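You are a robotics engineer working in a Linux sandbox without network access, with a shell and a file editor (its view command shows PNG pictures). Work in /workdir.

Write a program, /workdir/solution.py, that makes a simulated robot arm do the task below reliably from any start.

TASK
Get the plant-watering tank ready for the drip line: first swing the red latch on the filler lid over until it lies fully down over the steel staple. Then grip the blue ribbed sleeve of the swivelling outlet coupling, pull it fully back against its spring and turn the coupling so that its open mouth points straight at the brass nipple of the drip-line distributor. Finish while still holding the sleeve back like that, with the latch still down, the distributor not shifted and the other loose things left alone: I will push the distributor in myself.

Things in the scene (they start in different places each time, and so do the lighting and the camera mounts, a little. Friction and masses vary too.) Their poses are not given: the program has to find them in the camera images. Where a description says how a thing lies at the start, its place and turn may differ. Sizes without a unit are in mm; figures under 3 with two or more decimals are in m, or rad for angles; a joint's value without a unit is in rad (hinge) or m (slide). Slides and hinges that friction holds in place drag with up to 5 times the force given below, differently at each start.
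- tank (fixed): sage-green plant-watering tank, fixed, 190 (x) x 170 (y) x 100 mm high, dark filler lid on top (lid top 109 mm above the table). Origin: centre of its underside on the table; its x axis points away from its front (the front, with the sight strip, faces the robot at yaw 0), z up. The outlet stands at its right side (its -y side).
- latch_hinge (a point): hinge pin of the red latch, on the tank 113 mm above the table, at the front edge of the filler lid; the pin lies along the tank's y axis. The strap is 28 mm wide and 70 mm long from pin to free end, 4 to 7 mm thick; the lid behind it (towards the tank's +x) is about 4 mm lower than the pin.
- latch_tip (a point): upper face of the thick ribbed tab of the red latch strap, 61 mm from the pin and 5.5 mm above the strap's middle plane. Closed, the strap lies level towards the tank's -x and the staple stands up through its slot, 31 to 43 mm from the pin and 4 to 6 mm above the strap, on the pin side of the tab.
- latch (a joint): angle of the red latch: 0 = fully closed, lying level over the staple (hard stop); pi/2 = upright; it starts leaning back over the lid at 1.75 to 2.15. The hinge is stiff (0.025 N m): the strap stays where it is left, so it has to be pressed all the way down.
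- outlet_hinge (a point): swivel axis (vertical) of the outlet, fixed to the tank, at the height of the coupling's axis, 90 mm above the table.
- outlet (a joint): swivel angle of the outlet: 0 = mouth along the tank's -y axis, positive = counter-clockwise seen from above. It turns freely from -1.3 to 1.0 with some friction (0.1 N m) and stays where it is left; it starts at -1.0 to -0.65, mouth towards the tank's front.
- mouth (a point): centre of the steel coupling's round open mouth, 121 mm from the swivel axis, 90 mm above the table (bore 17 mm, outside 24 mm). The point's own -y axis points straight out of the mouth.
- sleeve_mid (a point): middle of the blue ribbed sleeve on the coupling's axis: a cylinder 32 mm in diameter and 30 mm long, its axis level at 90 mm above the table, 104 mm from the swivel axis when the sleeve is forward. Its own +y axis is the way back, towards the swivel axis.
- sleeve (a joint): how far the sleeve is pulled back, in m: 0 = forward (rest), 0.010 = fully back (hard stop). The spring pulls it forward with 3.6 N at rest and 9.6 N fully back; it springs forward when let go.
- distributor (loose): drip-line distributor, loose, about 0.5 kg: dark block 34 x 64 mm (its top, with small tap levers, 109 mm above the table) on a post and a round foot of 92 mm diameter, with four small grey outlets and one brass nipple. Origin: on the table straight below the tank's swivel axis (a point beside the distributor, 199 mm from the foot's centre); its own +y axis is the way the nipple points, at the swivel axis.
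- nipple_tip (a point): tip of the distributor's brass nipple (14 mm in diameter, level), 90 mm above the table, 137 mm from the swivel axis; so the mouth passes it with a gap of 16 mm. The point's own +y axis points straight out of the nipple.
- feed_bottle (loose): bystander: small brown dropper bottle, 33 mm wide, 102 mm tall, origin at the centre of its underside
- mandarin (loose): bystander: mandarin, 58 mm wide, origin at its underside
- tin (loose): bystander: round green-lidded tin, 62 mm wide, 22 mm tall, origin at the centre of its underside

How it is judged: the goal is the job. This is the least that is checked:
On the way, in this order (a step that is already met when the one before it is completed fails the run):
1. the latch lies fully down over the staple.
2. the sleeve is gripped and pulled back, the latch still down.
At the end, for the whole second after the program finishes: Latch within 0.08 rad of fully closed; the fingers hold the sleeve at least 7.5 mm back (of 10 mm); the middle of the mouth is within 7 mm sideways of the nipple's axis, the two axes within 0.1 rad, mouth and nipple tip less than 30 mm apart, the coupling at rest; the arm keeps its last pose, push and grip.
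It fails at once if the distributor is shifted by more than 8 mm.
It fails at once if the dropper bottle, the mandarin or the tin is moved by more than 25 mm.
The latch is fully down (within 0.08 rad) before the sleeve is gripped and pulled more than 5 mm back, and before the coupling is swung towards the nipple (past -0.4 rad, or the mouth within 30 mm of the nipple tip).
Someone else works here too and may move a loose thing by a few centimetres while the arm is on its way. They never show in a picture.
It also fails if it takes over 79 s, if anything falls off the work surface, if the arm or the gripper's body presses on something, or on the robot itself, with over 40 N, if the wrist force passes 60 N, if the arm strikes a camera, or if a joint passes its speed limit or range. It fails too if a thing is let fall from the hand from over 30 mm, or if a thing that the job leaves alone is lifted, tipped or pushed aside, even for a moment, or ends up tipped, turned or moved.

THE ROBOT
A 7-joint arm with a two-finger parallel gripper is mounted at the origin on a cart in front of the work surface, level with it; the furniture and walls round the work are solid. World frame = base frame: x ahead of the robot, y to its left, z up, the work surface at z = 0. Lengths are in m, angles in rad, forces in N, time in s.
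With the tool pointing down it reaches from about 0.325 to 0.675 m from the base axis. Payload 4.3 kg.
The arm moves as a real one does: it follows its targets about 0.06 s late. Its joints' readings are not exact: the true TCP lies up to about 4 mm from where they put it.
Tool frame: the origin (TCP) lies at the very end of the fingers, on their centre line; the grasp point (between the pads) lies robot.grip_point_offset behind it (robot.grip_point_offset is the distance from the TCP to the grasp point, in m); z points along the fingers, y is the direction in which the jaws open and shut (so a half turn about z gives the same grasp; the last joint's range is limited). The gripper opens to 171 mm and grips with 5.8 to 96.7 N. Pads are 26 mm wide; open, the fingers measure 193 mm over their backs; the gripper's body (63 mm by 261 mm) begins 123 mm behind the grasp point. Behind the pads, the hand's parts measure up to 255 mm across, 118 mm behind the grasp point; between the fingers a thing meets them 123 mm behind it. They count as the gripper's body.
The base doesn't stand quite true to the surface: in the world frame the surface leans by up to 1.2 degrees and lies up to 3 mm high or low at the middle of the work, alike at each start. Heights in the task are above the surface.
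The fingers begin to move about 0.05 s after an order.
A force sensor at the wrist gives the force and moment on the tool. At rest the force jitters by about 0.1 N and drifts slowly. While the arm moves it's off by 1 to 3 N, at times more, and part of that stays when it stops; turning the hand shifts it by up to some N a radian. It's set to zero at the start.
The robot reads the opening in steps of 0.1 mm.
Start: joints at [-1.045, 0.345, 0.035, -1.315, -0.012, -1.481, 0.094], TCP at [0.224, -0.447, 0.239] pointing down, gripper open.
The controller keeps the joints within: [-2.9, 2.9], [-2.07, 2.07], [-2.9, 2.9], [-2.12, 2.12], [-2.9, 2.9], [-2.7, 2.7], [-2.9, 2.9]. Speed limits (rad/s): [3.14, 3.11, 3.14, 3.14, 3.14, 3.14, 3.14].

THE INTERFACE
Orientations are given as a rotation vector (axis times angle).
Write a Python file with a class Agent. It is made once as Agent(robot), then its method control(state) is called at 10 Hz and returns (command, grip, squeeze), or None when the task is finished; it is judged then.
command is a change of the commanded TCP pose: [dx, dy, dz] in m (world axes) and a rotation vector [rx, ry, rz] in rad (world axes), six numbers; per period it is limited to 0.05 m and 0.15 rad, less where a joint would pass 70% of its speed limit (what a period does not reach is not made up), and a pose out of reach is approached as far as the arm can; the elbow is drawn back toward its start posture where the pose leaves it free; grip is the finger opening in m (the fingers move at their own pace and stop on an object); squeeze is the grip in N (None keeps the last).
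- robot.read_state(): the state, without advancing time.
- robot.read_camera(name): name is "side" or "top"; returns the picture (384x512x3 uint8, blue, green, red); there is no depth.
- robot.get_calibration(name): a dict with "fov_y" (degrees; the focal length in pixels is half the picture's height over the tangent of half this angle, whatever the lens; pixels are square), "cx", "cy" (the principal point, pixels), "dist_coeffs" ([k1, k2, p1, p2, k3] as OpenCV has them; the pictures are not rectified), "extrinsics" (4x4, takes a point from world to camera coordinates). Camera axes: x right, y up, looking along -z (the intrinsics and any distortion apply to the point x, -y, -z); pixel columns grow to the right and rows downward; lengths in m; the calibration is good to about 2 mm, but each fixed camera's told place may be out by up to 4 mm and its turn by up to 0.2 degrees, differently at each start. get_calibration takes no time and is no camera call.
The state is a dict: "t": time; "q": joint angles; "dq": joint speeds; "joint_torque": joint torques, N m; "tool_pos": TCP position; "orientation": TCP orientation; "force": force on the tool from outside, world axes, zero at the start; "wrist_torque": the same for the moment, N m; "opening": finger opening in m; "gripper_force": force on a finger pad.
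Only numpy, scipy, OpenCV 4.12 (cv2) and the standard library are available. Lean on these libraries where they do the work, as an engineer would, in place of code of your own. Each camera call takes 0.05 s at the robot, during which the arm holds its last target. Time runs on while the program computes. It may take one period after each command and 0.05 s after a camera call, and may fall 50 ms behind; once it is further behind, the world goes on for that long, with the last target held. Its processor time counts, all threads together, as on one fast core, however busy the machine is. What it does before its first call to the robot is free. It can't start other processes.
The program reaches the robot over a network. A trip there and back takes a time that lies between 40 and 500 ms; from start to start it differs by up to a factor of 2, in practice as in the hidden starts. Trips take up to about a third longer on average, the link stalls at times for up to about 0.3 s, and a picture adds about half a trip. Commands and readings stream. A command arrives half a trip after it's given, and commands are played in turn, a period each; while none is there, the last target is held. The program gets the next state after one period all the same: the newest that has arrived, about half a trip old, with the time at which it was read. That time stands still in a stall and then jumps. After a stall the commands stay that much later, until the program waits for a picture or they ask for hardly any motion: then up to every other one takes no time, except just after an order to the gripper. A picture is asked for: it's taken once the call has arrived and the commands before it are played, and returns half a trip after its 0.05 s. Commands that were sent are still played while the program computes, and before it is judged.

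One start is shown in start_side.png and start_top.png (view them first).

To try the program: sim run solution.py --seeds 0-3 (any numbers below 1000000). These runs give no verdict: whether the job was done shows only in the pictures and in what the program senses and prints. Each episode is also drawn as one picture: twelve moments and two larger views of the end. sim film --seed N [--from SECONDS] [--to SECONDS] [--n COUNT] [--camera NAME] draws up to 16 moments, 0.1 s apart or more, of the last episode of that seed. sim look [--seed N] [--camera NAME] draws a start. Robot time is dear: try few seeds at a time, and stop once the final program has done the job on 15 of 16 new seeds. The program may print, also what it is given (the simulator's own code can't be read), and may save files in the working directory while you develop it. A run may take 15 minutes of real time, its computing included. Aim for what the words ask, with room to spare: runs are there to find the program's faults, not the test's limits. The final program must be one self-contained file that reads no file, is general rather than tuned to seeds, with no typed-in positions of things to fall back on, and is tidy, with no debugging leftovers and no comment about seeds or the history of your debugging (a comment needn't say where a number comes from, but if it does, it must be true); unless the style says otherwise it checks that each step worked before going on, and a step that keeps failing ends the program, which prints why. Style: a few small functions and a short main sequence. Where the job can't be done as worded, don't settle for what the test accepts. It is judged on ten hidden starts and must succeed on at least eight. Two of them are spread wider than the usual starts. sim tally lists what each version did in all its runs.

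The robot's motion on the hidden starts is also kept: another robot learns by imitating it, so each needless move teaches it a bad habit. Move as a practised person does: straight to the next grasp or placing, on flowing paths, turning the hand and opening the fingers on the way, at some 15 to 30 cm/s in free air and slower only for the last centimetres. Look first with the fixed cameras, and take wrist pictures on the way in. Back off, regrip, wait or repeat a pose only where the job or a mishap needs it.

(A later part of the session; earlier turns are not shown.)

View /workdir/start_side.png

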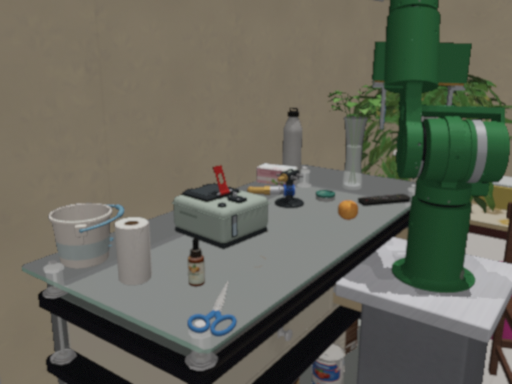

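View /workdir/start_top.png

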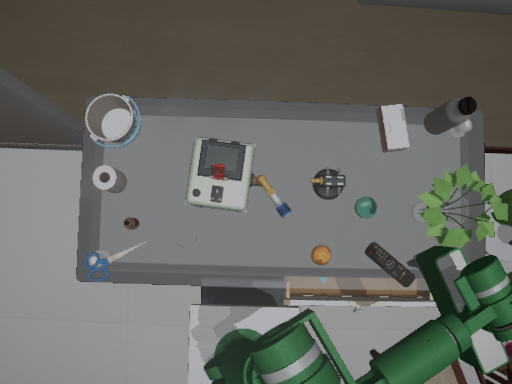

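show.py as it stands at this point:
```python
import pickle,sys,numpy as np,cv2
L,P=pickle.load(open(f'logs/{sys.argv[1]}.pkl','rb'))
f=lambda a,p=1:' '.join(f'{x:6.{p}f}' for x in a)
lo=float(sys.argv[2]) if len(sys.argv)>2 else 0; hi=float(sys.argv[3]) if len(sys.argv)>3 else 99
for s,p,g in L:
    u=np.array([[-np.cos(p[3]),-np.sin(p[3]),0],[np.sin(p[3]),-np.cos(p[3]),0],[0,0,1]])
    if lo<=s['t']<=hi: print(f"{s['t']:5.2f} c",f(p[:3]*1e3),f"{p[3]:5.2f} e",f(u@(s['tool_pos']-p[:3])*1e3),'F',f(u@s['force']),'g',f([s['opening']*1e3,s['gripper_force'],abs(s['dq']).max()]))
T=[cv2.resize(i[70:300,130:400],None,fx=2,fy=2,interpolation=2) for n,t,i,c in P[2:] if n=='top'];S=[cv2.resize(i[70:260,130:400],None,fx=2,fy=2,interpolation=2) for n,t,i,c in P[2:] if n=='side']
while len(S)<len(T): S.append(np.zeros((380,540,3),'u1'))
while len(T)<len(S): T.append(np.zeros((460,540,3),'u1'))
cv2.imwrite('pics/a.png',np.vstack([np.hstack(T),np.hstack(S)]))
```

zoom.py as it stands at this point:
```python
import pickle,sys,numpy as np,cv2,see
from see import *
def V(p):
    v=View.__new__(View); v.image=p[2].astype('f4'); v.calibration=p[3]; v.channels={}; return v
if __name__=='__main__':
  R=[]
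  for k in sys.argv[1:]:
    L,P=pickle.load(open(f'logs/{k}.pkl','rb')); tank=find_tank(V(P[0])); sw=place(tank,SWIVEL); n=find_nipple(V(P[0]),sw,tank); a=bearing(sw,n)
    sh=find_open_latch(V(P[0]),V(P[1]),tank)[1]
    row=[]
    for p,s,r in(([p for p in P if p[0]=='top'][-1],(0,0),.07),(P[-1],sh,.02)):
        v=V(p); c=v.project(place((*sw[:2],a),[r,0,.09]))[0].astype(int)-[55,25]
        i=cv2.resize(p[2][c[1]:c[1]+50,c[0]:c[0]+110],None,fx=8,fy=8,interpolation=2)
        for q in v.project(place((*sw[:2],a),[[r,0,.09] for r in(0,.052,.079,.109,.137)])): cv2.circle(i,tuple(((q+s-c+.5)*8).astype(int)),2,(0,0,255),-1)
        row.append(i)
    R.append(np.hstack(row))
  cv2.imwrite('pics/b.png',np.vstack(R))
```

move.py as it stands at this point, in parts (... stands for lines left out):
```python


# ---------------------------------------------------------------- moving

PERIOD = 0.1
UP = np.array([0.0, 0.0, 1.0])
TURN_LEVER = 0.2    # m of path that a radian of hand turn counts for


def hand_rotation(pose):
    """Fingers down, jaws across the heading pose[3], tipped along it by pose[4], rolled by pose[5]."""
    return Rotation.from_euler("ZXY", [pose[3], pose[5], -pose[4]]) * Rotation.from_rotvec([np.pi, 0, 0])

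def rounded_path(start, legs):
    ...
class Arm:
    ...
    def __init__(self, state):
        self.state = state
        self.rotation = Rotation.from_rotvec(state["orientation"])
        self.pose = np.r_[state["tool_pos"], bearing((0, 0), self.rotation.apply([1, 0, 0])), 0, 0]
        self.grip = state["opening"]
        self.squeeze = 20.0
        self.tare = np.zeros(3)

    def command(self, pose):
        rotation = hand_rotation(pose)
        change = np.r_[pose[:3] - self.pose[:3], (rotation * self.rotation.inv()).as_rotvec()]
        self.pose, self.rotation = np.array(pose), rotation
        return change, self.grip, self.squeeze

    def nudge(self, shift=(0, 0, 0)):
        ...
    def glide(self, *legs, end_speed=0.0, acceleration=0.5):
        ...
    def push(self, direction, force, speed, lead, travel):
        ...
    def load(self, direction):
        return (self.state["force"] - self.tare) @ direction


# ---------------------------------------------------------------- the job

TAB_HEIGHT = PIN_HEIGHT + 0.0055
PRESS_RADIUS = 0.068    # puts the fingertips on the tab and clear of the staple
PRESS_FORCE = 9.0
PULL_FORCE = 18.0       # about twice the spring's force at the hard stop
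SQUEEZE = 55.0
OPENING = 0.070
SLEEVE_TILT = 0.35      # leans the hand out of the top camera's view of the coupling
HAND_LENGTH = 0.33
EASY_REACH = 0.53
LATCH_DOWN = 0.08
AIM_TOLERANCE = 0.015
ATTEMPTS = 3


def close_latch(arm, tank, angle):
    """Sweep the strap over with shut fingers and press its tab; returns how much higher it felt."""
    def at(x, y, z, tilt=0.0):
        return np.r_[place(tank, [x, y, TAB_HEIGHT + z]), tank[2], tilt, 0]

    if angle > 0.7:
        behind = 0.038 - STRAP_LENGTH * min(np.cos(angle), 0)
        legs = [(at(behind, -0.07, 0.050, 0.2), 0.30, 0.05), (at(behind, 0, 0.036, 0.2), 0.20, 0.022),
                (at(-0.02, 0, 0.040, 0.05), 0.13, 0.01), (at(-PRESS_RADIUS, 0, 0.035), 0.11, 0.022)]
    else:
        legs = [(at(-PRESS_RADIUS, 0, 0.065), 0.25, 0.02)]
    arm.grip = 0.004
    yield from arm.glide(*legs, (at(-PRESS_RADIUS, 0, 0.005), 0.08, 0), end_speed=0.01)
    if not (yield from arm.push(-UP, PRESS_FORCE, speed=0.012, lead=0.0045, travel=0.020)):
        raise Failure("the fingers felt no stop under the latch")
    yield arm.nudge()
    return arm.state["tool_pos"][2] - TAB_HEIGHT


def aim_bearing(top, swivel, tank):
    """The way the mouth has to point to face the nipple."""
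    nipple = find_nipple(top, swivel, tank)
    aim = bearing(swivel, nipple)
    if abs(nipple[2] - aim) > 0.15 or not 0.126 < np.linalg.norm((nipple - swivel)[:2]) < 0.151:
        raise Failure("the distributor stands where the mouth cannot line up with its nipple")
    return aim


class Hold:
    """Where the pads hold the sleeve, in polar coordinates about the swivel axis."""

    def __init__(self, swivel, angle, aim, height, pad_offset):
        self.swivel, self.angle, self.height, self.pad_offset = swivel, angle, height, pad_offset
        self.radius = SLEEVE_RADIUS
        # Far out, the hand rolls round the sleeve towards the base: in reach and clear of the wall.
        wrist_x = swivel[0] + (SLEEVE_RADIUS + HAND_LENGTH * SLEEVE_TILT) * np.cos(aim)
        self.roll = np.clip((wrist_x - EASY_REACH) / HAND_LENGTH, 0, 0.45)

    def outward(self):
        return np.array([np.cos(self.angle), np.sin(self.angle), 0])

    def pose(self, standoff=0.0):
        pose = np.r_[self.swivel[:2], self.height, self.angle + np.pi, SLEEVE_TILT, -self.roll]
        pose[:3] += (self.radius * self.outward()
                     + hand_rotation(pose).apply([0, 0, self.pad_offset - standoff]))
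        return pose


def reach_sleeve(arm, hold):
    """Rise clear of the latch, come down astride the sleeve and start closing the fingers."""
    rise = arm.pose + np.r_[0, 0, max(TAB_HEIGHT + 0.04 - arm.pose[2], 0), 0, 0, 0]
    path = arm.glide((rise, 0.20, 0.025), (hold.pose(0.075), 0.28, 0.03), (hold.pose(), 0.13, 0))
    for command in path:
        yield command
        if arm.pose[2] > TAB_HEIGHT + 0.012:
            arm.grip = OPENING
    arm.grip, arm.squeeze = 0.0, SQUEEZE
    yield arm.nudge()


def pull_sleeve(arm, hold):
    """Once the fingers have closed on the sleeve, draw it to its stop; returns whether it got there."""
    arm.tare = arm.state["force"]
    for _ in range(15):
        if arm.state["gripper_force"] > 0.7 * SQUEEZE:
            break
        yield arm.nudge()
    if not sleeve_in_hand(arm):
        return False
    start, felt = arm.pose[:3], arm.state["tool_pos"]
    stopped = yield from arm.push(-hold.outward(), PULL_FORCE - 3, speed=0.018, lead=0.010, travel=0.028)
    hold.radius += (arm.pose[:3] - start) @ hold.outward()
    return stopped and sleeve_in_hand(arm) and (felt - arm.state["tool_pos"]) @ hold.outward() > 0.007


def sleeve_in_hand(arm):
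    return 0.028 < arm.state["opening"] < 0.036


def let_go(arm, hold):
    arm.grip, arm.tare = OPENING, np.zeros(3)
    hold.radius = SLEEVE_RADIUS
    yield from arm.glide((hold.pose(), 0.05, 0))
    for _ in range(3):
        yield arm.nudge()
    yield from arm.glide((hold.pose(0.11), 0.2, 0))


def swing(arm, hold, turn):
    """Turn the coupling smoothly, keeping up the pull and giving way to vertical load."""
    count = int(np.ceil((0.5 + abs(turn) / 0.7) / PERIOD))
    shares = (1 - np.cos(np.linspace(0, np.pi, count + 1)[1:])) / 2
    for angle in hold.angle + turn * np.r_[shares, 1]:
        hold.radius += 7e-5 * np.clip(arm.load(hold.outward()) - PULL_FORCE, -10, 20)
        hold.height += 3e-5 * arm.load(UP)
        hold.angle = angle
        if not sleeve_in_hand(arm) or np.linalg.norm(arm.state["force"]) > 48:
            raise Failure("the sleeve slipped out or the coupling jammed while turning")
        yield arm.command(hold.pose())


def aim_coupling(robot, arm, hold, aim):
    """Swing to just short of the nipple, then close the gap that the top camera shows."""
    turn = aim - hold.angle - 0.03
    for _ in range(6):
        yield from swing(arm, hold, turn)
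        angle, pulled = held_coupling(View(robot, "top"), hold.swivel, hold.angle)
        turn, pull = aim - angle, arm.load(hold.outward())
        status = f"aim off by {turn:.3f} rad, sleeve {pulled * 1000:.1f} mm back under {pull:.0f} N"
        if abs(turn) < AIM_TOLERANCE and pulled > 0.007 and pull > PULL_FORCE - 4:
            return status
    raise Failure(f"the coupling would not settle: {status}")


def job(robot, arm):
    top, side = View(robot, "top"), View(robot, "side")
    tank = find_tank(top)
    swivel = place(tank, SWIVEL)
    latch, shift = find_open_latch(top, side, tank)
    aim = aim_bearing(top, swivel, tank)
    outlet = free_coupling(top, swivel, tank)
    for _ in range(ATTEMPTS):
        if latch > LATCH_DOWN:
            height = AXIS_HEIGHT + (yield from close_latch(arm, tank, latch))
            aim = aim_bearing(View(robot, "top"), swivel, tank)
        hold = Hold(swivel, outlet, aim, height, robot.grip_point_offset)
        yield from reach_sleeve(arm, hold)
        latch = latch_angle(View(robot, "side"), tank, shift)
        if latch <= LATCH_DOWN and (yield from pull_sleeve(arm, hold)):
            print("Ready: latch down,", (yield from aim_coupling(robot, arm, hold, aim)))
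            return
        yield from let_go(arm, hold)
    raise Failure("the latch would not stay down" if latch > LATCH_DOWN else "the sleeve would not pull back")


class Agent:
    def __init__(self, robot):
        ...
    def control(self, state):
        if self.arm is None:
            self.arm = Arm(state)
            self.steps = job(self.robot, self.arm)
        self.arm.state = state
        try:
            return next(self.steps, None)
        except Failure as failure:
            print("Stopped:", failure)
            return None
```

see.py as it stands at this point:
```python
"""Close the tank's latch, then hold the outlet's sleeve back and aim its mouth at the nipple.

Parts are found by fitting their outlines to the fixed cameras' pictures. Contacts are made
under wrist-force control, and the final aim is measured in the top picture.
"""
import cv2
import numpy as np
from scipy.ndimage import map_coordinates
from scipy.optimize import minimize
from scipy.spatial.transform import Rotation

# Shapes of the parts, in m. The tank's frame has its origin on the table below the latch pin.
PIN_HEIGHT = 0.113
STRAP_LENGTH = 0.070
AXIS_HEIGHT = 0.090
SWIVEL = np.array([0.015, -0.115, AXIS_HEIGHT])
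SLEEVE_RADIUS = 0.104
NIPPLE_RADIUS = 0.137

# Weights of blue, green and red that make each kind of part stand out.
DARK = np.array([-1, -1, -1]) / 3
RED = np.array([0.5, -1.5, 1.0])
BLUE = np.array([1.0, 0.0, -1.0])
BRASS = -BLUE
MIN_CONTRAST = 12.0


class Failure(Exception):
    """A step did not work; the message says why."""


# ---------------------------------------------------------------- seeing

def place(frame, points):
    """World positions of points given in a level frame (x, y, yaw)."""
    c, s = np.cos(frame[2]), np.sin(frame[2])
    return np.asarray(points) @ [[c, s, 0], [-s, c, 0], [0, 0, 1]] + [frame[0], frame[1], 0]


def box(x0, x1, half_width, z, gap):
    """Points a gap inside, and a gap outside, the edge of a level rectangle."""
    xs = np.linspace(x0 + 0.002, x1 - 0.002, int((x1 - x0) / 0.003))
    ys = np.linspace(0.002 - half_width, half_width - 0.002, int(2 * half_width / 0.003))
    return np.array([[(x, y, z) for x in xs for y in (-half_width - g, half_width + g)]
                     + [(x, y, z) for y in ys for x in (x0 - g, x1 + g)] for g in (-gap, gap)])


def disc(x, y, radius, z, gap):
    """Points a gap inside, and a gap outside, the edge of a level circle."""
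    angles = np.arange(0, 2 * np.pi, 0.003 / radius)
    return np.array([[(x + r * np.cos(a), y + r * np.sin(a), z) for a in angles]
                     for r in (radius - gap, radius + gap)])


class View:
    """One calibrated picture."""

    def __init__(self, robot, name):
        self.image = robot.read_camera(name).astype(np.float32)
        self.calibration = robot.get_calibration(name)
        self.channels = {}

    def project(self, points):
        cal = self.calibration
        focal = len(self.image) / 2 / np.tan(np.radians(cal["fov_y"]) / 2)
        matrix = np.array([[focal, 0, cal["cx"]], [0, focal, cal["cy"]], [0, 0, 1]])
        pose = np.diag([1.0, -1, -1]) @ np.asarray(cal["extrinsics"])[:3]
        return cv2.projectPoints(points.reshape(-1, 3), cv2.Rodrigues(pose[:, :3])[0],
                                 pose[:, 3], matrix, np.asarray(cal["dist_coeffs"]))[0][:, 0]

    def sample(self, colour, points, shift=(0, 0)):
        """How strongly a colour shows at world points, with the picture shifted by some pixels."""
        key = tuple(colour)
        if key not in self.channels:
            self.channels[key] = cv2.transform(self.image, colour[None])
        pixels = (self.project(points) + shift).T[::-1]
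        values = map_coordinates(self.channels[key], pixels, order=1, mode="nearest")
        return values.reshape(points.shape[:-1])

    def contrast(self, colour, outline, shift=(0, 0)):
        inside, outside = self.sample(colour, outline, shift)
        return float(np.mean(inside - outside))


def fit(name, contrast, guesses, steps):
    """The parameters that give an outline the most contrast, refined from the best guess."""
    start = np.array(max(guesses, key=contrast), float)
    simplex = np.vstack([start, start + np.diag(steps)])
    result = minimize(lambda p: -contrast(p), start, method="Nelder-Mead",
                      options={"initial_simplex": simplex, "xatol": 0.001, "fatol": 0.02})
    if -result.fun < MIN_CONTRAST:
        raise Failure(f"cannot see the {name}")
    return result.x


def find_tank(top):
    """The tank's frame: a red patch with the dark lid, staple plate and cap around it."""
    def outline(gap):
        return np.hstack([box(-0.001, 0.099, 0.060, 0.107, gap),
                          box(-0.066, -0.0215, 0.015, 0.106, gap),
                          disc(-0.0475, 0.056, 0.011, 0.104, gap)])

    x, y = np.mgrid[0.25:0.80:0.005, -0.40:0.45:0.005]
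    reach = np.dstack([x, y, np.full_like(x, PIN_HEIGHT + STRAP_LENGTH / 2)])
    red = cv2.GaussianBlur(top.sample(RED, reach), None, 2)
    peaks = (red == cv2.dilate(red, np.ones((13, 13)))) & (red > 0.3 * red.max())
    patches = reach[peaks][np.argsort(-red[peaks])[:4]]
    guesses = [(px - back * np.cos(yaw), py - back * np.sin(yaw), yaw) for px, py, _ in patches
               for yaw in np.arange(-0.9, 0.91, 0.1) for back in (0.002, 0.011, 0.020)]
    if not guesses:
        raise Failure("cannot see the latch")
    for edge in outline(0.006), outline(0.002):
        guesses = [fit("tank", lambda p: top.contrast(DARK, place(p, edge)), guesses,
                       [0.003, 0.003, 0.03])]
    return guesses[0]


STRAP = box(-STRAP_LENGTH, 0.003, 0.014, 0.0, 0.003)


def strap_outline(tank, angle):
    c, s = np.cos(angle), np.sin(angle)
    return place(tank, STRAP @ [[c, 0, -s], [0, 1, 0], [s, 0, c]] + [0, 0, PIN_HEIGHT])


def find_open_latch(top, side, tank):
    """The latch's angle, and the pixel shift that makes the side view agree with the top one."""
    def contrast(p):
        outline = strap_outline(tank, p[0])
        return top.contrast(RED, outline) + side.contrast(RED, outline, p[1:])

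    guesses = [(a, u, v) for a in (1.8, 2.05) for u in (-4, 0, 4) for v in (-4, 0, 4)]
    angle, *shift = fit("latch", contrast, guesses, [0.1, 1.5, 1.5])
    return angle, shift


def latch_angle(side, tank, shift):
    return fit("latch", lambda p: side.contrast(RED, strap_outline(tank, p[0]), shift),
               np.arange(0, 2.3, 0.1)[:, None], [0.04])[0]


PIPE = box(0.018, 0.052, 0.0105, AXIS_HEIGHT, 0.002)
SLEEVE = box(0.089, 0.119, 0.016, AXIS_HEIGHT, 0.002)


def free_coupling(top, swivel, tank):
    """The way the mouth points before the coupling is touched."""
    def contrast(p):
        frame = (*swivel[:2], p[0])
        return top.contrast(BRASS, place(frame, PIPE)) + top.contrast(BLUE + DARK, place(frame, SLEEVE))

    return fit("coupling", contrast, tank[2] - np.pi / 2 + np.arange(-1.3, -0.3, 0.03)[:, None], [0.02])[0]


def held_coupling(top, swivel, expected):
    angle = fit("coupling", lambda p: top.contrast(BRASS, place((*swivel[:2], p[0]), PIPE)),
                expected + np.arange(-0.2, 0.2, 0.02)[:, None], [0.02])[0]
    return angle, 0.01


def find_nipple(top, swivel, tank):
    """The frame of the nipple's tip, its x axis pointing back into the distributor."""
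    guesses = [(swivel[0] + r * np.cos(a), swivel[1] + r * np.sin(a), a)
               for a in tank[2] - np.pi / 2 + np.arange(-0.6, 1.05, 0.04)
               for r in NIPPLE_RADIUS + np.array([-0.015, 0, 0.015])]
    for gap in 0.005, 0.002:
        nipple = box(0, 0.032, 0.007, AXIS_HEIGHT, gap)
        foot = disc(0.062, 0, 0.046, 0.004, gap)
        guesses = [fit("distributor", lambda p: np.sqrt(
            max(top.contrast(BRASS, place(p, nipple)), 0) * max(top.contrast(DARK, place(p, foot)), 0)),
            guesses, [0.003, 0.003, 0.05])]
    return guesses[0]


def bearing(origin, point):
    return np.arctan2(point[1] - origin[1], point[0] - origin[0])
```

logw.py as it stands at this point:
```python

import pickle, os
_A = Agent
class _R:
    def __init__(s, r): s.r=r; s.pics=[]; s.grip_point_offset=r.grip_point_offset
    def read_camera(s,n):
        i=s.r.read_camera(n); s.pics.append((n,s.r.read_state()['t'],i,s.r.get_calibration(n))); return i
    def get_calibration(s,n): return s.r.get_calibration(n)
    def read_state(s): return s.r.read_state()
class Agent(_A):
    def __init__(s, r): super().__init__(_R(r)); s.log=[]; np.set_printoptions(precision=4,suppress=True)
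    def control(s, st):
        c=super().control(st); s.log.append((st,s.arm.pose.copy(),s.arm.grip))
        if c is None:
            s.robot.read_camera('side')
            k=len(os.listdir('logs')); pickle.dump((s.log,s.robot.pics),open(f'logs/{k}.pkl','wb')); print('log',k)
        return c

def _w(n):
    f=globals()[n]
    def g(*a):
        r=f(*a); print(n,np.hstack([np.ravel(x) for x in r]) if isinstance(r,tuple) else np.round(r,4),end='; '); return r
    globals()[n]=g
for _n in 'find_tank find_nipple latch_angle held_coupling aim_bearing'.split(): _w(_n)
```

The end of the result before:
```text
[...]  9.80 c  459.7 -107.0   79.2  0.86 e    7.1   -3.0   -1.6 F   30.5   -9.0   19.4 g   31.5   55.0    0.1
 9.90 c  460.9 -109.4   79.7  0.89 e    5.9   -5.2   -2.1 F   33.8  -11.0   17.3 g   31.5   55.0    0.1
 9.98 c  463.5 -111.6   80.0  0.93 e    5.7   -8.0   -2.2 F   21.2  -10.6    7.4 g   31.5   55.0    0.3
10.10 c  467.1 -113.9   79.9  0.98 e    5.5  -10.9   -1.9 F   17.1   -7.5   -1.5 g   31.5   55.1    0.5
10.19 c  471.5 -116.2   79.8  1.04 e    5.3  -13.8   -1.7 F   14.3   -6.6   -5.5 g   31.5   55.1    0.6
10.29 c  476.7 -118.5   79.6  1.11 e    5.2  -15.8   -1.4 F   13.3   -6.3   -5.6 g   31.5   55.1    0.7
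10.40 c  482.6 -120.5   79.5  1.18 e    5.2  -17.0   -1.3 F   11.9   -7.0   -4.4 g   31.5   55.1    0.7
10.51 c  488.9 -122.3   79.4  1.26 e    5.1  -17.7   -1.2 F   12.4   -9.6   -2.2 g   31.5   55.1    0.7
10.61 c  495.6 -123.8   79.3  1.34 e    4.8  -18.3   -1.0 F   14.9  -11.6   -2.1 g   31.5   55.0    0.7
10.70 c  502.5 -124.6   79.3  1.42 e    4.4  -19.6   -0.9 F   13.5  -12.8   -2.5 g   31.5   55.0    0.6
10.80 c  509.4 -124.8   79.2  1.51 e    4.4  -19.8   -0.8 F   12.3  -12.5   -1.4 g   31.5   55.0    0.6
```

```bash
cd /workdir; python3 - <<'E'
s=open('move.py').read()
def cut(s,a,b,new): i=s.index(a); j=s.index(b,i); return s[:i]+new+s[j:]
s=cut(s,'\n    def push(','\n\n# ------','')
s=s.replace('\n        self.tare = np.zeros(3)','').replace('arm.grip, arm.tare = OPENING, np.zeros(3)','arm.grip = OPENING')
s=s.replace('        self.state = state\n','        self.state, self.fresh = state, True\n')
s=s.replace('    def command(self','''    def update(self, state):
        self.state, self.fresh = state, state["t"] > self.state["t"]

    def command(self''').replace('self.arm.state = state','self.arm.update(state)')
s=cut(s,'    if not (yield from arm.push(-UP','\n\ndef aim_bearing','''    return (yield from press_tab(arm)) - TAB_HEIGHT


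def press_tab(arm):
    """Go down until the latch's stop resists, waiting for late readings; returns the height there."""
    for _ in range(50):
        force, lag = arm.state["force"][2], arm.state["tool_pos"][2] - arm.pose[2]
        if force > (PRESS_FORCE if lag < 0.006 else 2 * PRESS_FORCE):
            return arm.state["tool_pos"][2]
        if arm.pose[2] < TAB_HEIGHT - 0.015:
            break
        yield arm.nudge(-UP * arm.fresh * np.clip(0.004 - lag, 0.0003, 0.0009))
    raise Failure("the fingers felt no stop under the latch")
''')
s=s.replace('PRESS_FORCE = 9.0','PRESS_FORCE = 7.0')
s=cut(s,'def pull_sleeve','def sleeve_in_hand','''def keep_pull(arm, hold, gain):
    """One period of force control, gain in m/N: draw the sleeve back, give way to vertical load."""
    if np.linalg.norm(arm.state["force"]) > 52:
        raise Failure("the coupling is jammed")
    if arm.fresh:
        lack = min(PULL_FORCE - arm.state["force"] @ hold.outward(), 15)
        hold.radius -= lack * (gain if lack > 0 else 5e-5)
        hold.height += 3e-5 * arm.state["force"][2]
    return arm.command(hold.pose())


def pull_sleeve(arm, hold):
    """Once the fingers have closed on the sleeve, draw it to its stop; returns whether it got there."""
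    for _ in range(15):
        if arm.state["gripper_force"] > 0.7 * SQUEEZE:
            break
        yield arm.nudge()
    while sleeve_in_hand(arm) and hold.radius > SLEEVE_RADIUS - 0.030:
        if arm.state["force"] @ hold.outward() > STOP_FORCE:
            return hold.radius < SLEEVE_RADIUS - 0.006
        yield keep_pull(arm, hold, 9e-5)
    return False


''')
s=cut(s,'        hold.radius += 7e-5','\n\ndef aim_coupling','''        if not sleeve_in_hand(arm):
            raise Failure("the sleeve slipped out of the fingers")
        hold.angle = angle
        yield keep_pull(arm, hold, 1.2e-4)
''')
s=s.replace('SQUEEZE = 55','STOP_FORCE = 13.0       # more than the spring alone can resist with\nSQUEEZE = 55').replace('pull > PULL_FORCE - 4','pull > STOP_FORCE').replace('pulled > 0.007','pulled > 0.008')
open('move.py','w').write(s)
s=open('see.py').read()
s=cut(s,'def free_coupling','def find_nipple','''def find_coupling(top, swivel, expected, spread):
    """The way the mouth points, sought near an expected bearing, and how far the sleeve is back."""
    def contrast(p):
        frame = (*swivel[:2], p[0])
        return (top.contrast(BRASS, place(frame, PIPE))
                + top.contrast(DEEP_BLUE, place(frame, SLEEVE - [p[1], 0, 0])))

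    guesses = [(expected + a, back) for a in np.arange(-spread, spread, 0.03) for back in (0, 0.005, 0.01)]
    return fit("coupling", contrast, guesses, [0.02, 0.002])


''')
s=s.replace('BLUE = np.array([1.0, 0.0, -1.0])\nBRASS = -BLUE','DEEP_BLUE = np.array([0.8, -1.5, 0.0])\nBRASS = np.array([-1.0, 0.0, 1.0])')
open('see.py','w').write(s)
E
sed -i 's/held_coupling(View(robot, "top"), hold.swivel, hold.angle)/find_coupling(View(robot, "top"), hold.swivel, hold.angle, 0.2)/; s|outlet = free_coupling(top, swivel, tank)|outlet, _ = find_coupling(top, swivel, tank[2] - np.pi / 2 - 0.8, 0.5)|' move.py; sed -i 's/find_nipple latch_angle held_coupling/latch_angle find_coupling/' logw.py
cat see.py move.py logw.py > dev.py; for s in 3 7 11; do sim run dev.py --seeds $s; done; python3 show.py 6 8.7;python3 show.py 7 8; python3 zoom.py 5 6 7
```

View /workdir/pics/b.png

```text
seed 3: stopped at 12.61 s: the program stopped with an error, or used up its computing time (12.61 s, 0.16 s of it while the program computed)
  peaks (forces smoothed over 0.04 s; joint_speed as a share of its limit): {'wrist_N': 23.39, 'joint_speed': 0.59}
  printed:
    Traceback (most recent call last):
      File "/workdir/dev.py", line 428, in control
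        c=super().control(st); s.log.append((st,s.arm.pose.copy(),s.arm.grip))
      File "/workdir/dev.py", line 412, in control
        return next(self.steps, None)
      File "/workdir/dev.py", line 395, in job
        print("Ready: latch down,", (yield from aim_coupling(robot, arm, hold, aim)))
                                     ^^^^^^^^^^^^^^^^^^^^^^^^^^^^^^^^^^^^^^^^^^^^^^
      File "/workdir/dev.py", line 373, in aim_coupling
        turn, pull = aim - angle, arm.load(hold.outward())
                                  ^^^^^^^^
    AttributeError: 'Arm' object has no attribute 'load'
    find_tank [0.514  0.1573 0.0574]; aim_bearing -1.5819; find_coupling [-2.4849 -0.    ]; aim_bearing -1.582; latch_angle -0.0256; find_coupling [-1.6069  0.0107]; 
seed 3 drawn, picture: /workdir/pics/film_18_3.png
1 run
seed 7: stopped at 13.38 s: the program stopped with an error, or used up its computing time (13.38 s, 0.1 s of it while the program computed)
  peaks (forces smoothed over 0.04 s; joint_speed as a share of its limit): {'wrist_N': 36.35, 'joint_speed': 0.43}
  printed:
    Traceback (most recent call last):
      File "/workdir/dev.py", line 428, in control
        c=super().control(st); s.log.append((st,s.arm.pose.copy(),s.arm.grip))
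      File "/workdir/dev.py", line 412, in control
        return next(self.steps, None)
      File "/workdir/dev.py", line 395, in job
        print("Ready: latch down,", (yield from aim_coupling(robot, arm, hold, aim)))
                                     ^^^^^^^^^^^^^^^^^^^^^^^^^^^^^^^^^^^^^^^^^^^^^^
      File "/workdir/dev.py", line 373, in aim_coupling
        turn, pull = aim - angle, arm.load(hold.outward())
                                  ^^^^^^^^
    AttributeError: 'Arm' object has no attribute 'load'
    find_tank [ 0.5632  0.1692 -0.0726]; aim_bearing -1.3365; find_coupling [-2.4817  0.0008]; aim_bearing -1.3365; latch_angle -0.0225; find_coupling [-1.3473  0.0102]; 
seed 7 drawn, picture: /workdir/pics/film_19_7.png
1 run
seed 11: stopped at 12.86 s: the program stopped with an error, or used up its computing time (12.86 s, 0.2 s of it while the program computed)
  peaks (forces smoothed over 0.04 s; joint_speed as a share of its limit): {'wrist_N': 28.9, 'joint_speed': 0.68}
  printed:
    Traceback (most recent call last):
      File "/workdir/dev.py", line 428, in control
        c=super().control(st); s.log.append((st,s.arm.pose.copy(),s.arm.grip))
      File "/workdir/dev.py", line 412, in control
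        return next(self.steps, None)
      File "/workdir/dev.py", line 395, in job
        print("Ready: latch down,", (yield from aim_coupling(robot, arm, hold, aim)))
                                     ^^^^^^^^^^^^^^^^^^^^^^^^^^^^^^^^^^^^^^^^^^^^^^
      File "/workdir/dev.py", line 373, in aim_coupling
        turn, pull = aim - angle, arm.load(hold.outward())
                                  ^^^^^^^^
    AttributeError: 'Arm' object has no attribute 'load'
    find_tank [ 0.5102  0.036  -0.137 ]; aim_bearing -1.7962; find_coupling [-2.5051 -0.0002]; aim_bearing -1.7962; latch_angle -0.04; find_coupling [-1.8732  0.0102]; 
seed 11 drawn, picture: /workdir/pics/film_20_11.png
1 run
Traceback (most recent call last):
  File "/workdir/show.py", line 2, in <module>
    L,P=pickle.load(open(f'logs/{sys.argv[1]}.pkl','rb'))
                    ~~~~^^^^^^^^^^^^^^^^^^^^^^^^^^^^^^^^
FileNotFoundError: [Errno 2] No such file or directory: 'logs/6.pkl'
Traceback (most recent call last):
  File "/workdir/show.py", line 2, in <module>
    L,P=pickle.load(open(f'logs/{sys.argv[1]}.pkl','rb'))
                    ~~~~^^^^^^^^^^^^^^^^^^^^^^^^^^^^^^^^
FileNotFoundError: [Errno 2] No such file or directory: 'logs/7.pkl'
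Traceback (most recent call last):
  File "/workdir/zoom.py", line 8, in <module>
    L,P=pickle.load(open(f'logs/{k}.pkl','rb')); tank=find_tank(V(P[0])); sw=place(tank,SWIVEL); n=find_nipple(V(P[0]),sw,tank); a=bearing(sw,n)
                    ~~~~^^^^^^^^^^^^^^^^^^^^^^
FileNotFoundError: [Errno 2] No such file or directory: 'logs/5.pkl'
```

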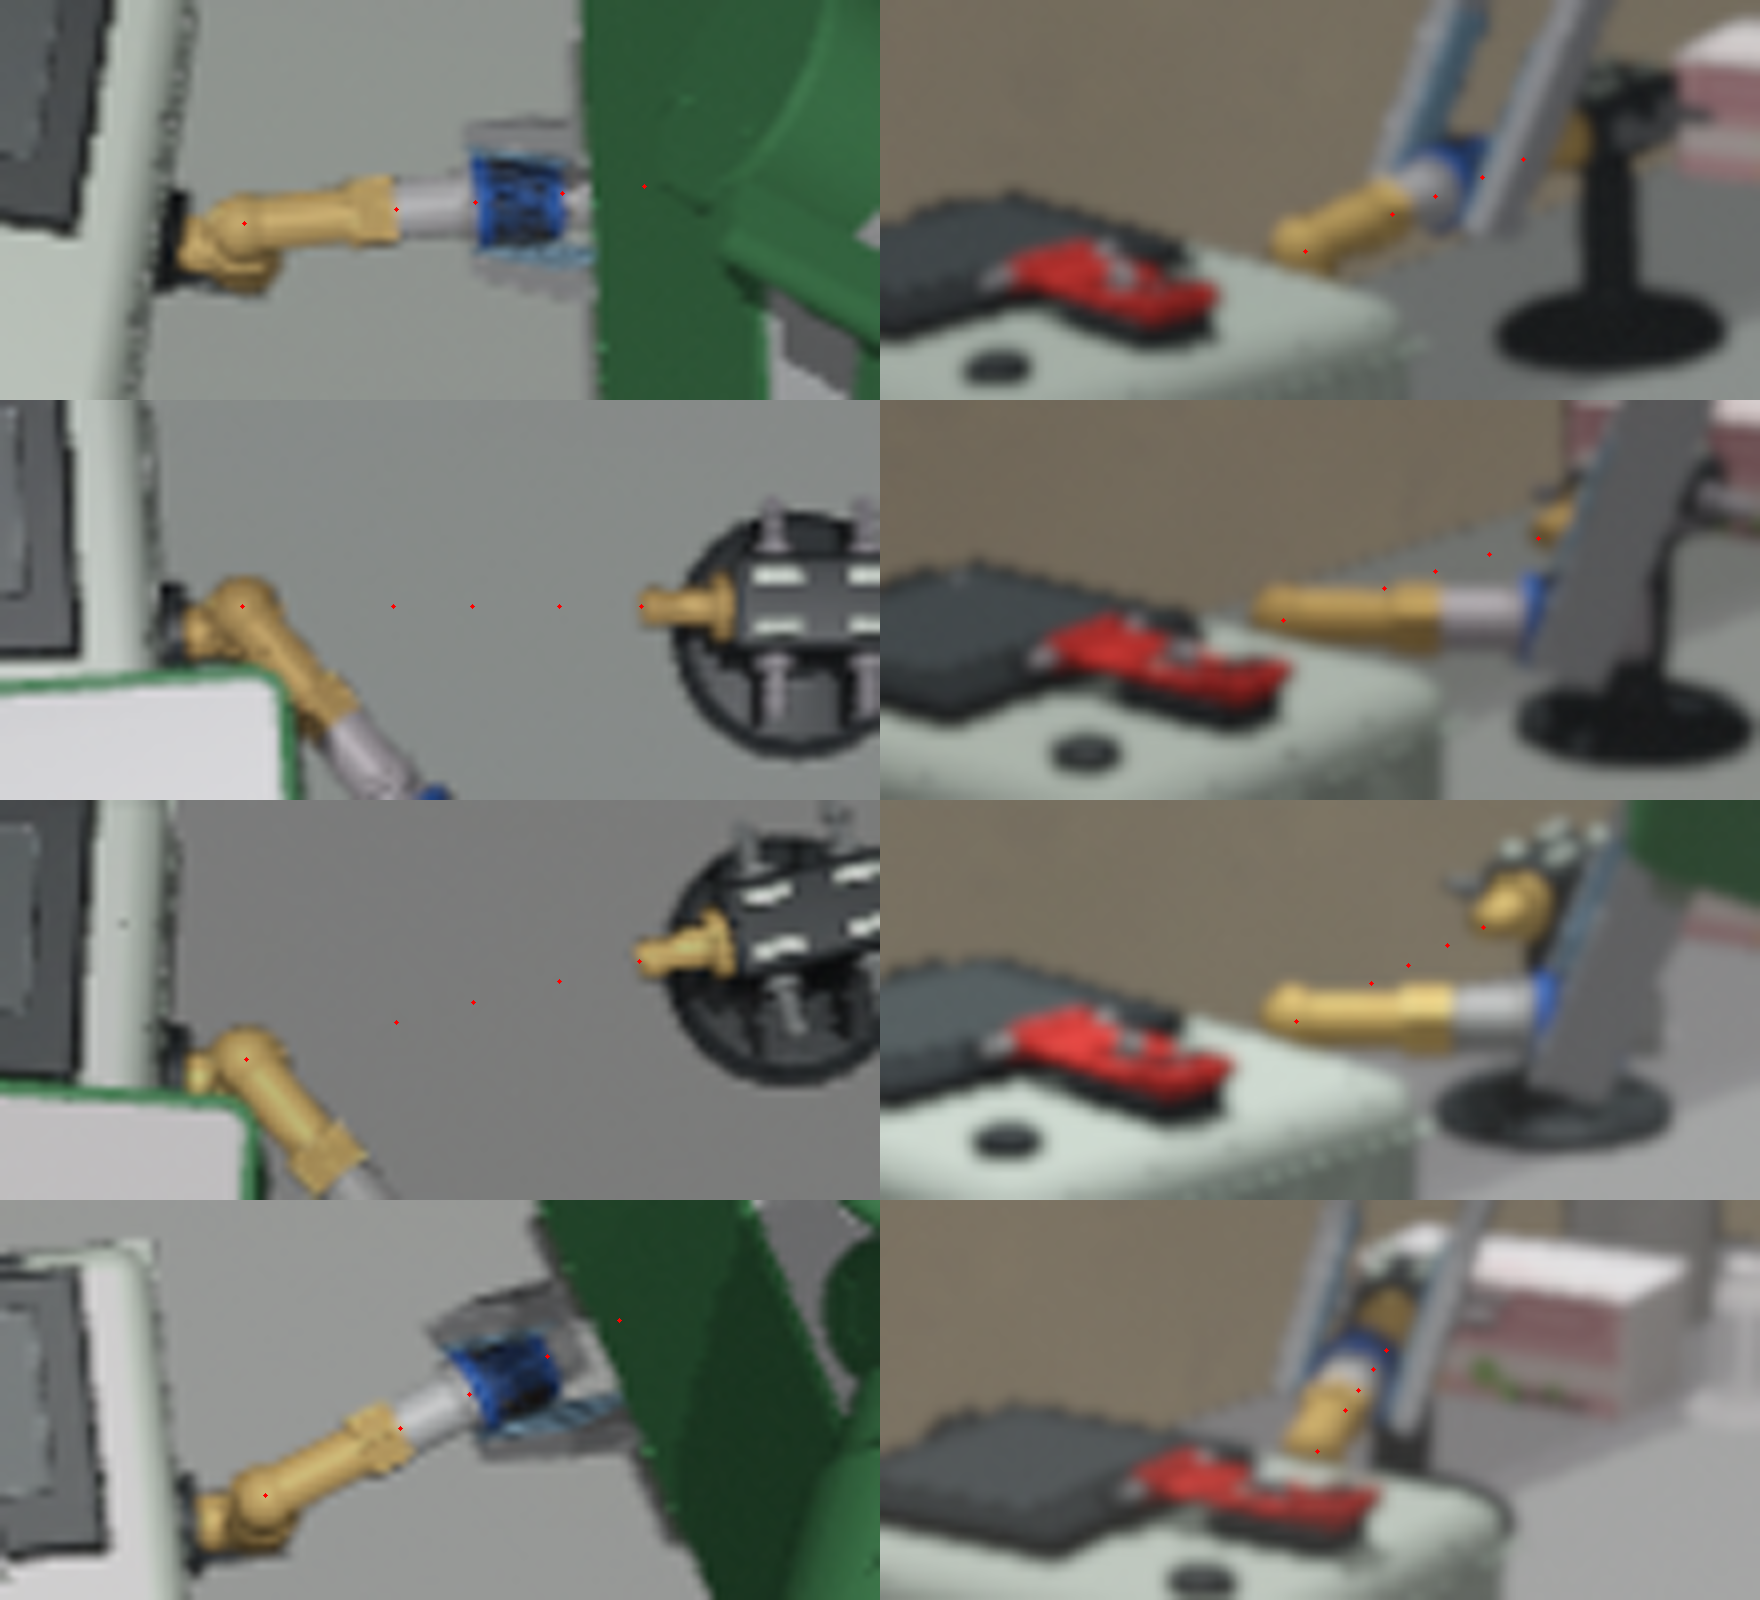

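```bash
cd /workdir; sed -i 's/arm.load(hold.outward())/arm.state["force"] @ hold.outward()/' move.py; grep -n "load(\|tare" move.py
python3 - <<'E'
import pickle,numpy as np
np.set_printoptions(precision=2,suppress=True,linewidth=160)
for k in (1,4):
    L,P=pickle.load(open(f'logs/{k}.pkl','rb'))
    Q=np.array([s['q'] for s,_,_ in L]); print(Q.min(0),Q.max(0))
    for s,p,g in L[::3]:
        if abs(s['dq']).max()>.9: print(round(s['t'],1),p,s['q'],s['dq'])
E
```

```text
[-1.05  0.08 -0.09 -2.04 -0.3  -1.48 -2.11] [ 0.27  0.59  0.34 -1.21  0.38 -0.42  0.61]
7.1 [ 0.51  0.03  0.15  0.43  0.23 -0.17] [ 0.26  0.29  0.07 -1.68 -0.17 -1.03  0.14] [-0.12 -0.49 -0.19 -0.83 -0.1   0.8  -1.07]
7.4 [ 0.5  -0.02  0.15  0.63  0.31 -0.24] [ 0.18  0.15  0.01 -1.91 -0.15 -0.79 -0.26] [-0.38 -0.38 -0.21 -0.59  0.35  0.73 -1.54]
7.7 [ 0.5  -0.04  0.13  0.73  0.35 -0.27] [ 0.08  0.09 -0.04 -2.    0.01 -0.65 -0.68] [-0.32 -0.06 -0.14 -0.15  0.58  0.29 -1.29]
10.5 [ 0.56 -0.04  0.08  1.11  0.35 -0.27] [-0.15  0.29  0.03 -1.95  0.31 -0.52 -1.33] [-0.61  0.13  0.36  0.28  0.3  -0.35 -1.08]
10.8 [ 0.58 -0.05  0.08  1.34  0.35 -0.27] [-0.32  0.35  0.13 -1.84  0.38 -0.65 -1.65] [-0.45  0.26  0.28  0.45  0.07 -0.49 -0.94]
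[-1.05  0.   -0.29 -2.05 -0.12 -1.48 -2.54] [ 0.21  0.67  0.32 -1.3   0.58 -0.59  0.21]
6.9 [ 0.42 -0.05  0.15  0.55  0.21 -0.15] [ 0.18  0.09 -0.03 -1.91 -0.06 -1.01 -0.2 ] [-0.2  -0.36 -0.29 -0.53 -0.02  0.67 -1.24]
7.2 [ 0.42 -0.1   0.15  0.74  0.3  -0.21] [ 0.09  0.01 -0.14 -2.02  0.02 -0.83 -0.69] [-0.41 -0.12 -0.5  -0.21  0.65  0.51 -2.05]
7.5 [ 0.42 -0.12  0.13  0.83  0.35 -0.25] [-0.04  0.02 -0.26 -2.04  0.26 -0.76 -1.26] [-0.4   0.15 -0.25  0.07  0.72  0.   -1.5 ]
```

```bash
cd /workdir; cat > kin.py <<'E'
import pickle,numpy as np,itertools
from scipy.spatial.transform import Rotation as R
S=[s for k in range(5) for s,_,_ in pickle.load(open(f'logs/{k}.pkl','rb'))[0][::4]]
Q=np.array([s['q'] for s in S]);P=np.array([s['tool_pos'] for s in S]);O=R.from_rotvec([s['orientation'] for s in S])
res=[]
for sg in itertools.product((1,-1),repeat=7):
    r=R.identity(len(Q));Z=[]
    for i in range(7):
        r=r*R.from_euler('zy'[i%2],sg[i]*Q[:,i])
        if i%2==0: Z.append(r.apply([0,0,1]).ravel())
    A=np.array(Z).T;l=np.linalg.lstsq(A,P.ravel())[0];d=r.inv()*O
    res.append((np.std(A@l-P.ravel())+(d*d.mean().inv()).magnitude().mean(),sg,l,d.mean().as_rotvec()))
print(min(res,key=lambda x:x[0]))
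E
python3 kin.py; python3 - <<'E'
import pickle,numpy as np
np.set_printoptions(precision=2,suppress=True,linewidth=160)
for s,p,g in pickle.load(open('/workdir/logs/4.pkl','rb'))[0][40::5]: print(round(s['t'],1),p,s['q'])
E
```

```text
(np.float64(0.021159747683776826), (1, 1, 1, -1, 1, -1, 1), array([0.12824042, 0.48354753, 0.34844767, 0.31850905]), array([ 8.15340353e-18, -0.00000000e+00,  3.14159265e+00]))
4.4 [0.42 0.06 0.14 0.12 0.   0.  ] [ 0.09  0.2   0.19 -1.75 -0.04 -1.18  0.17]
4.9 [0.42 0.06 0.12 0.12 0.   0.  ] [ 0.13  0.21  0.14 -1.82 -0.03 -1.11  0.16]
5.4 [0.42 0.06 0.12 0.12 0.   0.  ] [ 0.17  0.23  0.1  -1.82 -0.03 -1.09  0.15]
6.1 [0.42 0.06 0.12 0.12 0.   0.  ] [ 0.2   0.24  0.06 -1.82 -0.02 -1.08  0.14]
6.6 [ 0.42  0.01  0.16  0.32  0.1  -0.07] [ 0.21  0.19  0.04 -1.77 -0.02 -1.16  0.08]
7.1 [ 0.42 -0.09  0.15  0.69  0.28 -0.2 ] [ 0.12  0.03 -0.1  -2.   -0.03 -0.88 -0.51]
7.6 [ 0.43 -0.12  0.12  0.84  0.35 -0.25] [-0.08  0.04 -0.28 -2.03  0.33 -0.76 -1.4 ]
8.1 [ 0.45 -0.12  0.08  0.84  0.35 -0.25] [-0.16  0.19 -0.27 -2.04  0.53 -0.64 -1.69]
8.8 [ 0.45 -0.12  0.08  0.84  0.35 -0.25] [-0.18  0.22 -0.25 -2.05  0.57 -0.6  -1.72]
9.3 [ 0.46 -0.11  0.08  0.84  0.35 -0.25] [-0.16  0.22 -0.24 -2.05  0.56 -0.59 -1.69]
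9.8 [ 0.46 -0.11  0.08  0.86  0.35 -0.25] [-0.14  0.23 -0.24 -2.05  0.54 -0.59 -1.66]
10.3 [ 0.48 -0.12  0.08  1.11  0.35 -0.25] [-0.23  0.26 -0.2  -1.99  0.57 -0.66 -1.83]
10.8 [ 0.51 -0.12  0.08  1.51  0.35 -0.25] [-0.42  0.39 -0.08 -1.78  0.56 -0.88 -2.18]
11.3 [ 0.54 -0.12  0.08  1.87  0.35 -0.25] [-0.51  0.55  0.06 -1.52  0.43 -1.11 -2.4 ]
11.8 [ 0.55 -0.11  0.08  2.01  0.35 -0.25] [-0.53  0.65  0.16 -1.34  0.33 -1.26 -2.52]
12.6 [ 0.55 -0.11  0.08  2.03  0.35 -0.25] [-0.53  0.66  0.18 -1.31  0.31 -1.28 -2.53]
```

```bash
cd /workdir; cat > kin.py <<'E'
import pickle,numpy as np
from scipy.spatial.transform import Rotation as R
np.set_printoptions(precision=4,suppress=True,linewidth=160)
S=[s for k in range(5) for s,_,_ in pickle.load(open(f'logs/{k}.pkl','rb'))[0][::2]]
Q=np.array([s['q'] for s in S]);P=np.array([s['tool_pos'] for s in S]);O=R.from_rotvec([s['orientation'] for s in S])
import itertools
res=[]
for a,b,c in itertools.product((1,-1),repeat=3):
  sg=(1,1,a,-1,b,-1,c); r=R.identity(len(Q));Z=[]
  for i in range(7):
    r=r*R.from_euler('zy'[i%2],sg[i]*Q[:,i])
    if i%2==0: Z.append(r.apply([0,0,1]).ravel())
    if i in(0,2,4): Z+=[r.apply([1,0,0]).ravel(),r.apply([0,1,0]).ravel()]
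  A=np.array(Z).T;l=np.linalg.lstsq(A,P.ravel())[0];d=r.inv()*O
  res.append(((d*d.mean().inv()).magnitude().mean(),np.std(A@l-P.ravel()),sg,l))
print(min(res,key=lambda x:x[0]))
W=P-O.apply([0,0,.33]); r=np.hypot(W[:,0],W[:,1])
for i in np.argsort(Q[:,3])[np.r_[0:60:6,-20:0:4]]: print(Q[i,3].round(2),r[i].round(3),W[i])
E
python3 kin.py
```

```text
(np.float64(3.9650059029788623e-16), np.float64(3.120506954300969e-16), (1, 1, 1, -1, 1, -1, 1), array([ 0.2766, -0.    ,  0.0764,  0.4164, -0.    , -0.0683,  0.3558, -0.    , -0.0504,  0.3972]))
-2.11 0.351 [ 0.3512 -0.0135  0.3784]
-2.1 0.328 [ 0.3276 -0.0101  0.4408]
-2.05 0.349 [ 0.3148 -0.1511  0.3785]
-2.05 0.348 [ 0.313  -0.1521  0.3847]
-2.04 0.385 [ 0.381  -0.0553  0.3935]
-2.03 0.366 [ 0.3623 -0.0518  0.4394]
-2.01 0.363 [ 0.3287 -0.1541  0.3795]
-1.99 0.375 [ 0.3648 -0.085   0.389 ]
-1.97 0.382 [ 0.3736 -0.0786  0.3884]
-1.93 0.358 [ 0.3486 -0.0801  0.4618]
-1.3 0.57 [0.549  0.1537 0.4864]
-1.26 0.584 [0.5639 0.1514 0.4876]
-1.24 0.594 [0.5749 0.1499 0.4858]
-1.21 0.612 [0.5958 0.1412 0.4823]
-1.16 0.625 [ 0.6094 -0.1407  0.3995]
```

```bash
cd /workdir; python3 - <<'E'
s=open('move.py').read()
def cut(s,a,b,new): i=s.index(a); j=s.index(b,i); return s[:i]+new+s[j:]
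s=cut(s,'class Hold','def reach_sleeve','''class Hold:
    """Where the pads hold the sleeve, in polar coordinates about the swivel axis.

    The hand is rolled round the sleeve just enough to keep the wrist neither cramped at the grip
    nor far out by the wall at the end, and is turned about if the last joint would run out.
    """

    def __init__(self, swivel, angle, aim, height, pad_offset):
        self.swivel, self.angle, self.height, self.pad_offset = swivel, angle, height, pad_offset
        self.radius = SLEEVE_RADIUS
        rolls = np.linspace(-0.45, 0.45, 91)
        wrists = [SLEEVE_RADIUS, 0, 0] - HAND_LENGTH * np.array(
            [hand_rotation((0, 0, 0, np.pi, SLEEVE_TILT, roll)).apply(UP) for roll in rolls])
        first, last = (place((*swivel[:2], a), wrists) for a in (angle, aim))
        cramped = np.maximum(WRIST_NEAREST - np.hypot(first[:, 0], first[:, 1]), 0)
        stretched = np.maximum(last[:, 0] - WRIST_FARTHEST, 0)
        best = np.argmin(10 * cramped + stretched + 0.01 * abs(rolls))
        self.roll = rolls[best]
        self.turned_about = aim + np.pi - bearing((0, 0), last[best]) > MAX_TWIST

    def outward(self):
        return np.array([np.cos(self.angle), np.sin(self.angle), 0])

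    def pose(self, standoff=0.0):
        pose = np.r_[self.swivel[:2], self.height, self.angle + np.pi, SLEEVE_TILT, self.roll]
        if self.turned_about:
            pose[3:] = self.angle, -SLEEVE_TILT, -self.roll
        pose[:3] += (self.radius * self.outward()
                     + hand_rotation(pose).apply([0, 0, self.pad_offset - standoff]))
        return pose


''')
s=s.replace('HAND_LENGTH = 0.33\nEASY_REACH = 0.53\n','''HAND_LENGTH = 0.385     # wrist joint to pads
WRIST_NEAREST = 0.37    # from the base axis
WRIST_FARTHEST = 0.55   # ahead of the base
MAX_TWIST = 2.55        # hand heading against the arm's
''').replace('TURN_LEVER = 0.2 ','TURN_LEVER = 0.25').replace('0.25   #','0.25   #')
open('move.py','w').write(s)
E
cat see.py move.py > solution.py
cat > ik.py <<'E'
import pickle,numpy as np,solution as S
from scipy.spatial.transform import Rotation as R
from multiprocessing import Pool
np.set_printoptions(precision=2,suppress=True,linewidth=170)
sg=(1,1,1,-1,1,-1,1); off=[(0,.0764,.2766),(0,0,0),(0,-.0683,.4164),(0,0,0),(0,-.0504,.3558),(0,0,0),(0,0,.3972)]
q0=np.array([-1.045,0.345,0.035,-1.315,-0.012,-1.481,0.094])
def fk(q):
    r=np.eye(3);p=np.zeros(3);A=[];O=[]
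    for i in range(7):
        c,s=np.cos(q[i]),np.sin(sg[i]*q[i]); A.append(sg[i]*r[:,2-i%2]);O.append(p)
        r=r@([[c,0,s],[0,1,0],[-s,0,c]] if i%2 else [[c,-s,0],[s,c,0],[0,0,1]]); p=p+r@off[i]
    A=np.array(A); return p,r@np.diag([-1,-1,1]),np.vstack([np.cross(A,p-np.array(O)).T,A.T])
def track(poses,g=.1):
    q=q0.copy();Q=[]
    for P in poses:
        T=S.hand_rotation(P).as_matrix()
        for it in range(2):
            p,r,J=fk(q);Ji=np.linalg.pinv(J); q=q+Ji@np.r_[P[:3]-p,R.from_matrix(T@r.T).as_rotvec()]+(it==0)*g*(np.eye(7)-Ji@J)@(q0-q)
        Q.append(q)
    return np.array(Q)
def one(seed):
    u=np.random.default_rng(seed).uniform
    tank=np.array([u(.45,.63),u(0,.21),u(-.28,.28)]); o=tank[2]-np.pi/2+u(-1,-.65); aim=tank[2]-np.pi/2+u(-.25,.48); sw=S.place(tank,S.SWIVEL)
    if sw[0]+.199*np.cos(aim)>.70: return
    p,r,_=fk(q0); arm=S.Arm(dict(t=0,tool_pos=p,orientation=R.from_matrix(r).as_rotvec(),opening=.03,force=np.array([0,0,20.])));P=[]
    for _ in S.close_latch(arm,tank,u(1.75,2.15)): P.append(arm.pose)
    P+=[arm.pose]*10; h=S.Hold(sw,o,aim,.09,.0115)
    for _ in S.reach_sleeve(arm,h): P.append(arm.pose)
    P+=[arm.pose]*15; arm.fresh=False;h.radius=.094
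    for _ in S.swing(arm,h,aim-o): P.append(arm.pose)
    Q=track(P); B=np.array([[x,y,z] for x in(-.032,.032) for y in(-.131,.131) for z in(-.13,-.23)]); C=np.vstack([p[:3]+S.hand_rotation(p).apply(B) for p in P])
    return np.r_[tank,o,aim,h.roll,h.turned_about,Q[:,3].min(),Q[:,3].max(),abs(Q[:,6]).max(),abs(np.diff(Q,axis=0)).max()/.314,C[:,0].max(),C[:,2].min()]
if __name__=='__main__':
    L=pickle.load(open('logs/4.pkl','rb'))[0]
    for g in(.03,.05,.1,.2): print(g,abs(track([p for _,p,_ in L],g)[:-2]-[s['q'] for s,_,_ in L][2:]).max(0))
    X=np.array([x for x in Pool(4).map(one,range(600)) if x is not None]);print('x y yaw o aim roll flip q4min q4max q7 speed bodyx bodyz');print(np.percentile(X,[0,2,10,50,90,98,100],axis=0))
    for c,s in((7,1),(8,-1),(9,-1),(10,-1),(11,-1)): print(c);print(X[np.argsort(s*X[:,c])[:4]])
E
OMP_NUM_THREADS=1 python3 ik.py
```

```text
0.03 [0.5  0.11 0.58 0.15 0.31 0.06 0.25]
0.05 [0.51 0.11 0.67 0.18 0.36 0.07 0.3 ]
0.1 [0.54 0.12 0.79 0.2  0.42 0.08 0.35]
0.2 [0.56 0.12 0.86 0.22 0.46 0.08 0.39]
x y yaw o aim roll flip q4min q4max q7 speed bodyx bodyz
[[ 0.45  0.   -0.28 -2.83 -2.05 -0.45  0.   -2.24 -1.33  0.99  0.2   0.56  0.12]
 [ 0.45  0.   -0.27 -2.77 -1.98 -0.44  0.   -2.19 -1.33  1.28  0.23  0.58  0.12]
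 [ 0.47  0.02 -0.23 -2.66 -1.8  -0.31  0.   -2.14 -1.33  1.45  0.48  0.63  0.14]
 [ 0.54  0.11 -0.02 -2.41 -1.46 -0.06  0.   -2.06 -1.33  1.73  0.59  0.7   0.17]
 [ 0.61  0.19  0.21 -2.14 -1.16  0.16  0.   -1.93 -1.17  2.03  0.64  0.75  0.19]
 [ 0.63  0.21  0.27 -2.03 -0.98  0.35  1.   -1.84 -1.07  2.12  0.68  0.76  0.19]
 [ 0.63  0.21  0.28 -1.98 -0.83  0.45  1.   -1.72 -0.91  2.21  0.71  0.77  0.19]]
7
[[ 0.62  0.15  0.11 -2.43 -1.32 -0.42  0.   -2.24 -1.24  1.81  0.54  0.76  0.13]
 [ 0.6   0.18  0.24 -2.3  -1.29 -0.42  0.   -2.23 -1.2   1.77  0.48  0.76  0.13]
 [ 0.62  0.19  0.   -2.49 -1.32 -0.35  0.   -2.23 -1.09  1.74  0.56  0.76  0.14]
 [ 0.63  0.11 -0.01 -2.37 -1.33 -0.44  0.   -2.21 -1.16  1.86  0.45  0.76  0.12]]
8
[[ 0.52  0.06  0.17 -2.35 -0.94 -0.21  1.   -2.01 -0.91  1.71  0.23  0.74  0.16]
 [ 0.5   0.    0.17 -2.28 -0.95 -0.3   1.   -1.99 -0.93  1.37  0.21  0.71  0.15]
 [ 0.57  0.07  0.13 -2.3  -1.07 -0.35  1.   -2.04 -1.01  1.72  0.25  0.75  0.14]
 [ 0.46  0.02  0.27 -2.13 -0.83 -0.31  1.   -2.   -1.02  1.13  0.21  0.69  0.15]]
9
[[ 0.5   0.07  0.16 -2.16 -1.1  -0.26  0.   -2.09 -1.33  2.21  0.69  0.69  0.15]
 [ 0.5   0.1   0.21 -2.15 -1.01 -0.24  0.   -2.1  -1.33  2.17  0.66  0.71  0.16]
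 [ 0.53  0.12  0.15 -2.09 -1.04 -0.33  0.   -2.13 -1.33  2.17  0.71  0.73  0.14]
 [ 0.52  0.04  0.23 -2.07 -1.19 -0.31  0.   -2.   -1.33  2.16  0.66  0.71  0.15]]
10
[[ 0.53  0.12  0.15 -2.09 -1.04 -0.33  0.   -2.13 -1.33  2.17  0.71  0.73  0.14]
 [ 0.5   0.07  0.16 -2.16 -1.1  -0.26  0.   -2.09 -1.33  2.21  0.69  0.69  0.15]
 [ 0.48  0.2  -0.26 -2.75 -1.94  0.45  0.   -2.14 -1.33  1.22  0.69  0.62  0.12]
 [ 0.6   0.08  0.11 -2.16 -1.24 -0.45  0.   -2.16 -1.29  2.04  0.69  0.75  0.12]]
11
[[ 0.58  0.16 -0.02 -2.55 -1.13 -0.16  0.   -2.15 -1.19  1.92  0.45  0.77  0.17]
 [ 0.58  0.15 -0.07 -2.61 -1.17 -0.1   0.   -2.13 -1.16  1.88  0.48  0.77  0.18]
 [ 0.63  0.01  0.26 -2.13 -1.48 -0.42  0.   -1.93 -1.09  1.89  0.59  0.77  0.13]
 [ 0.6   0.13 -0.12 -2.67 -1.23 -0.15  0.   -2.15 -1.19  1.89  0.42  0.76  0.17]]
```

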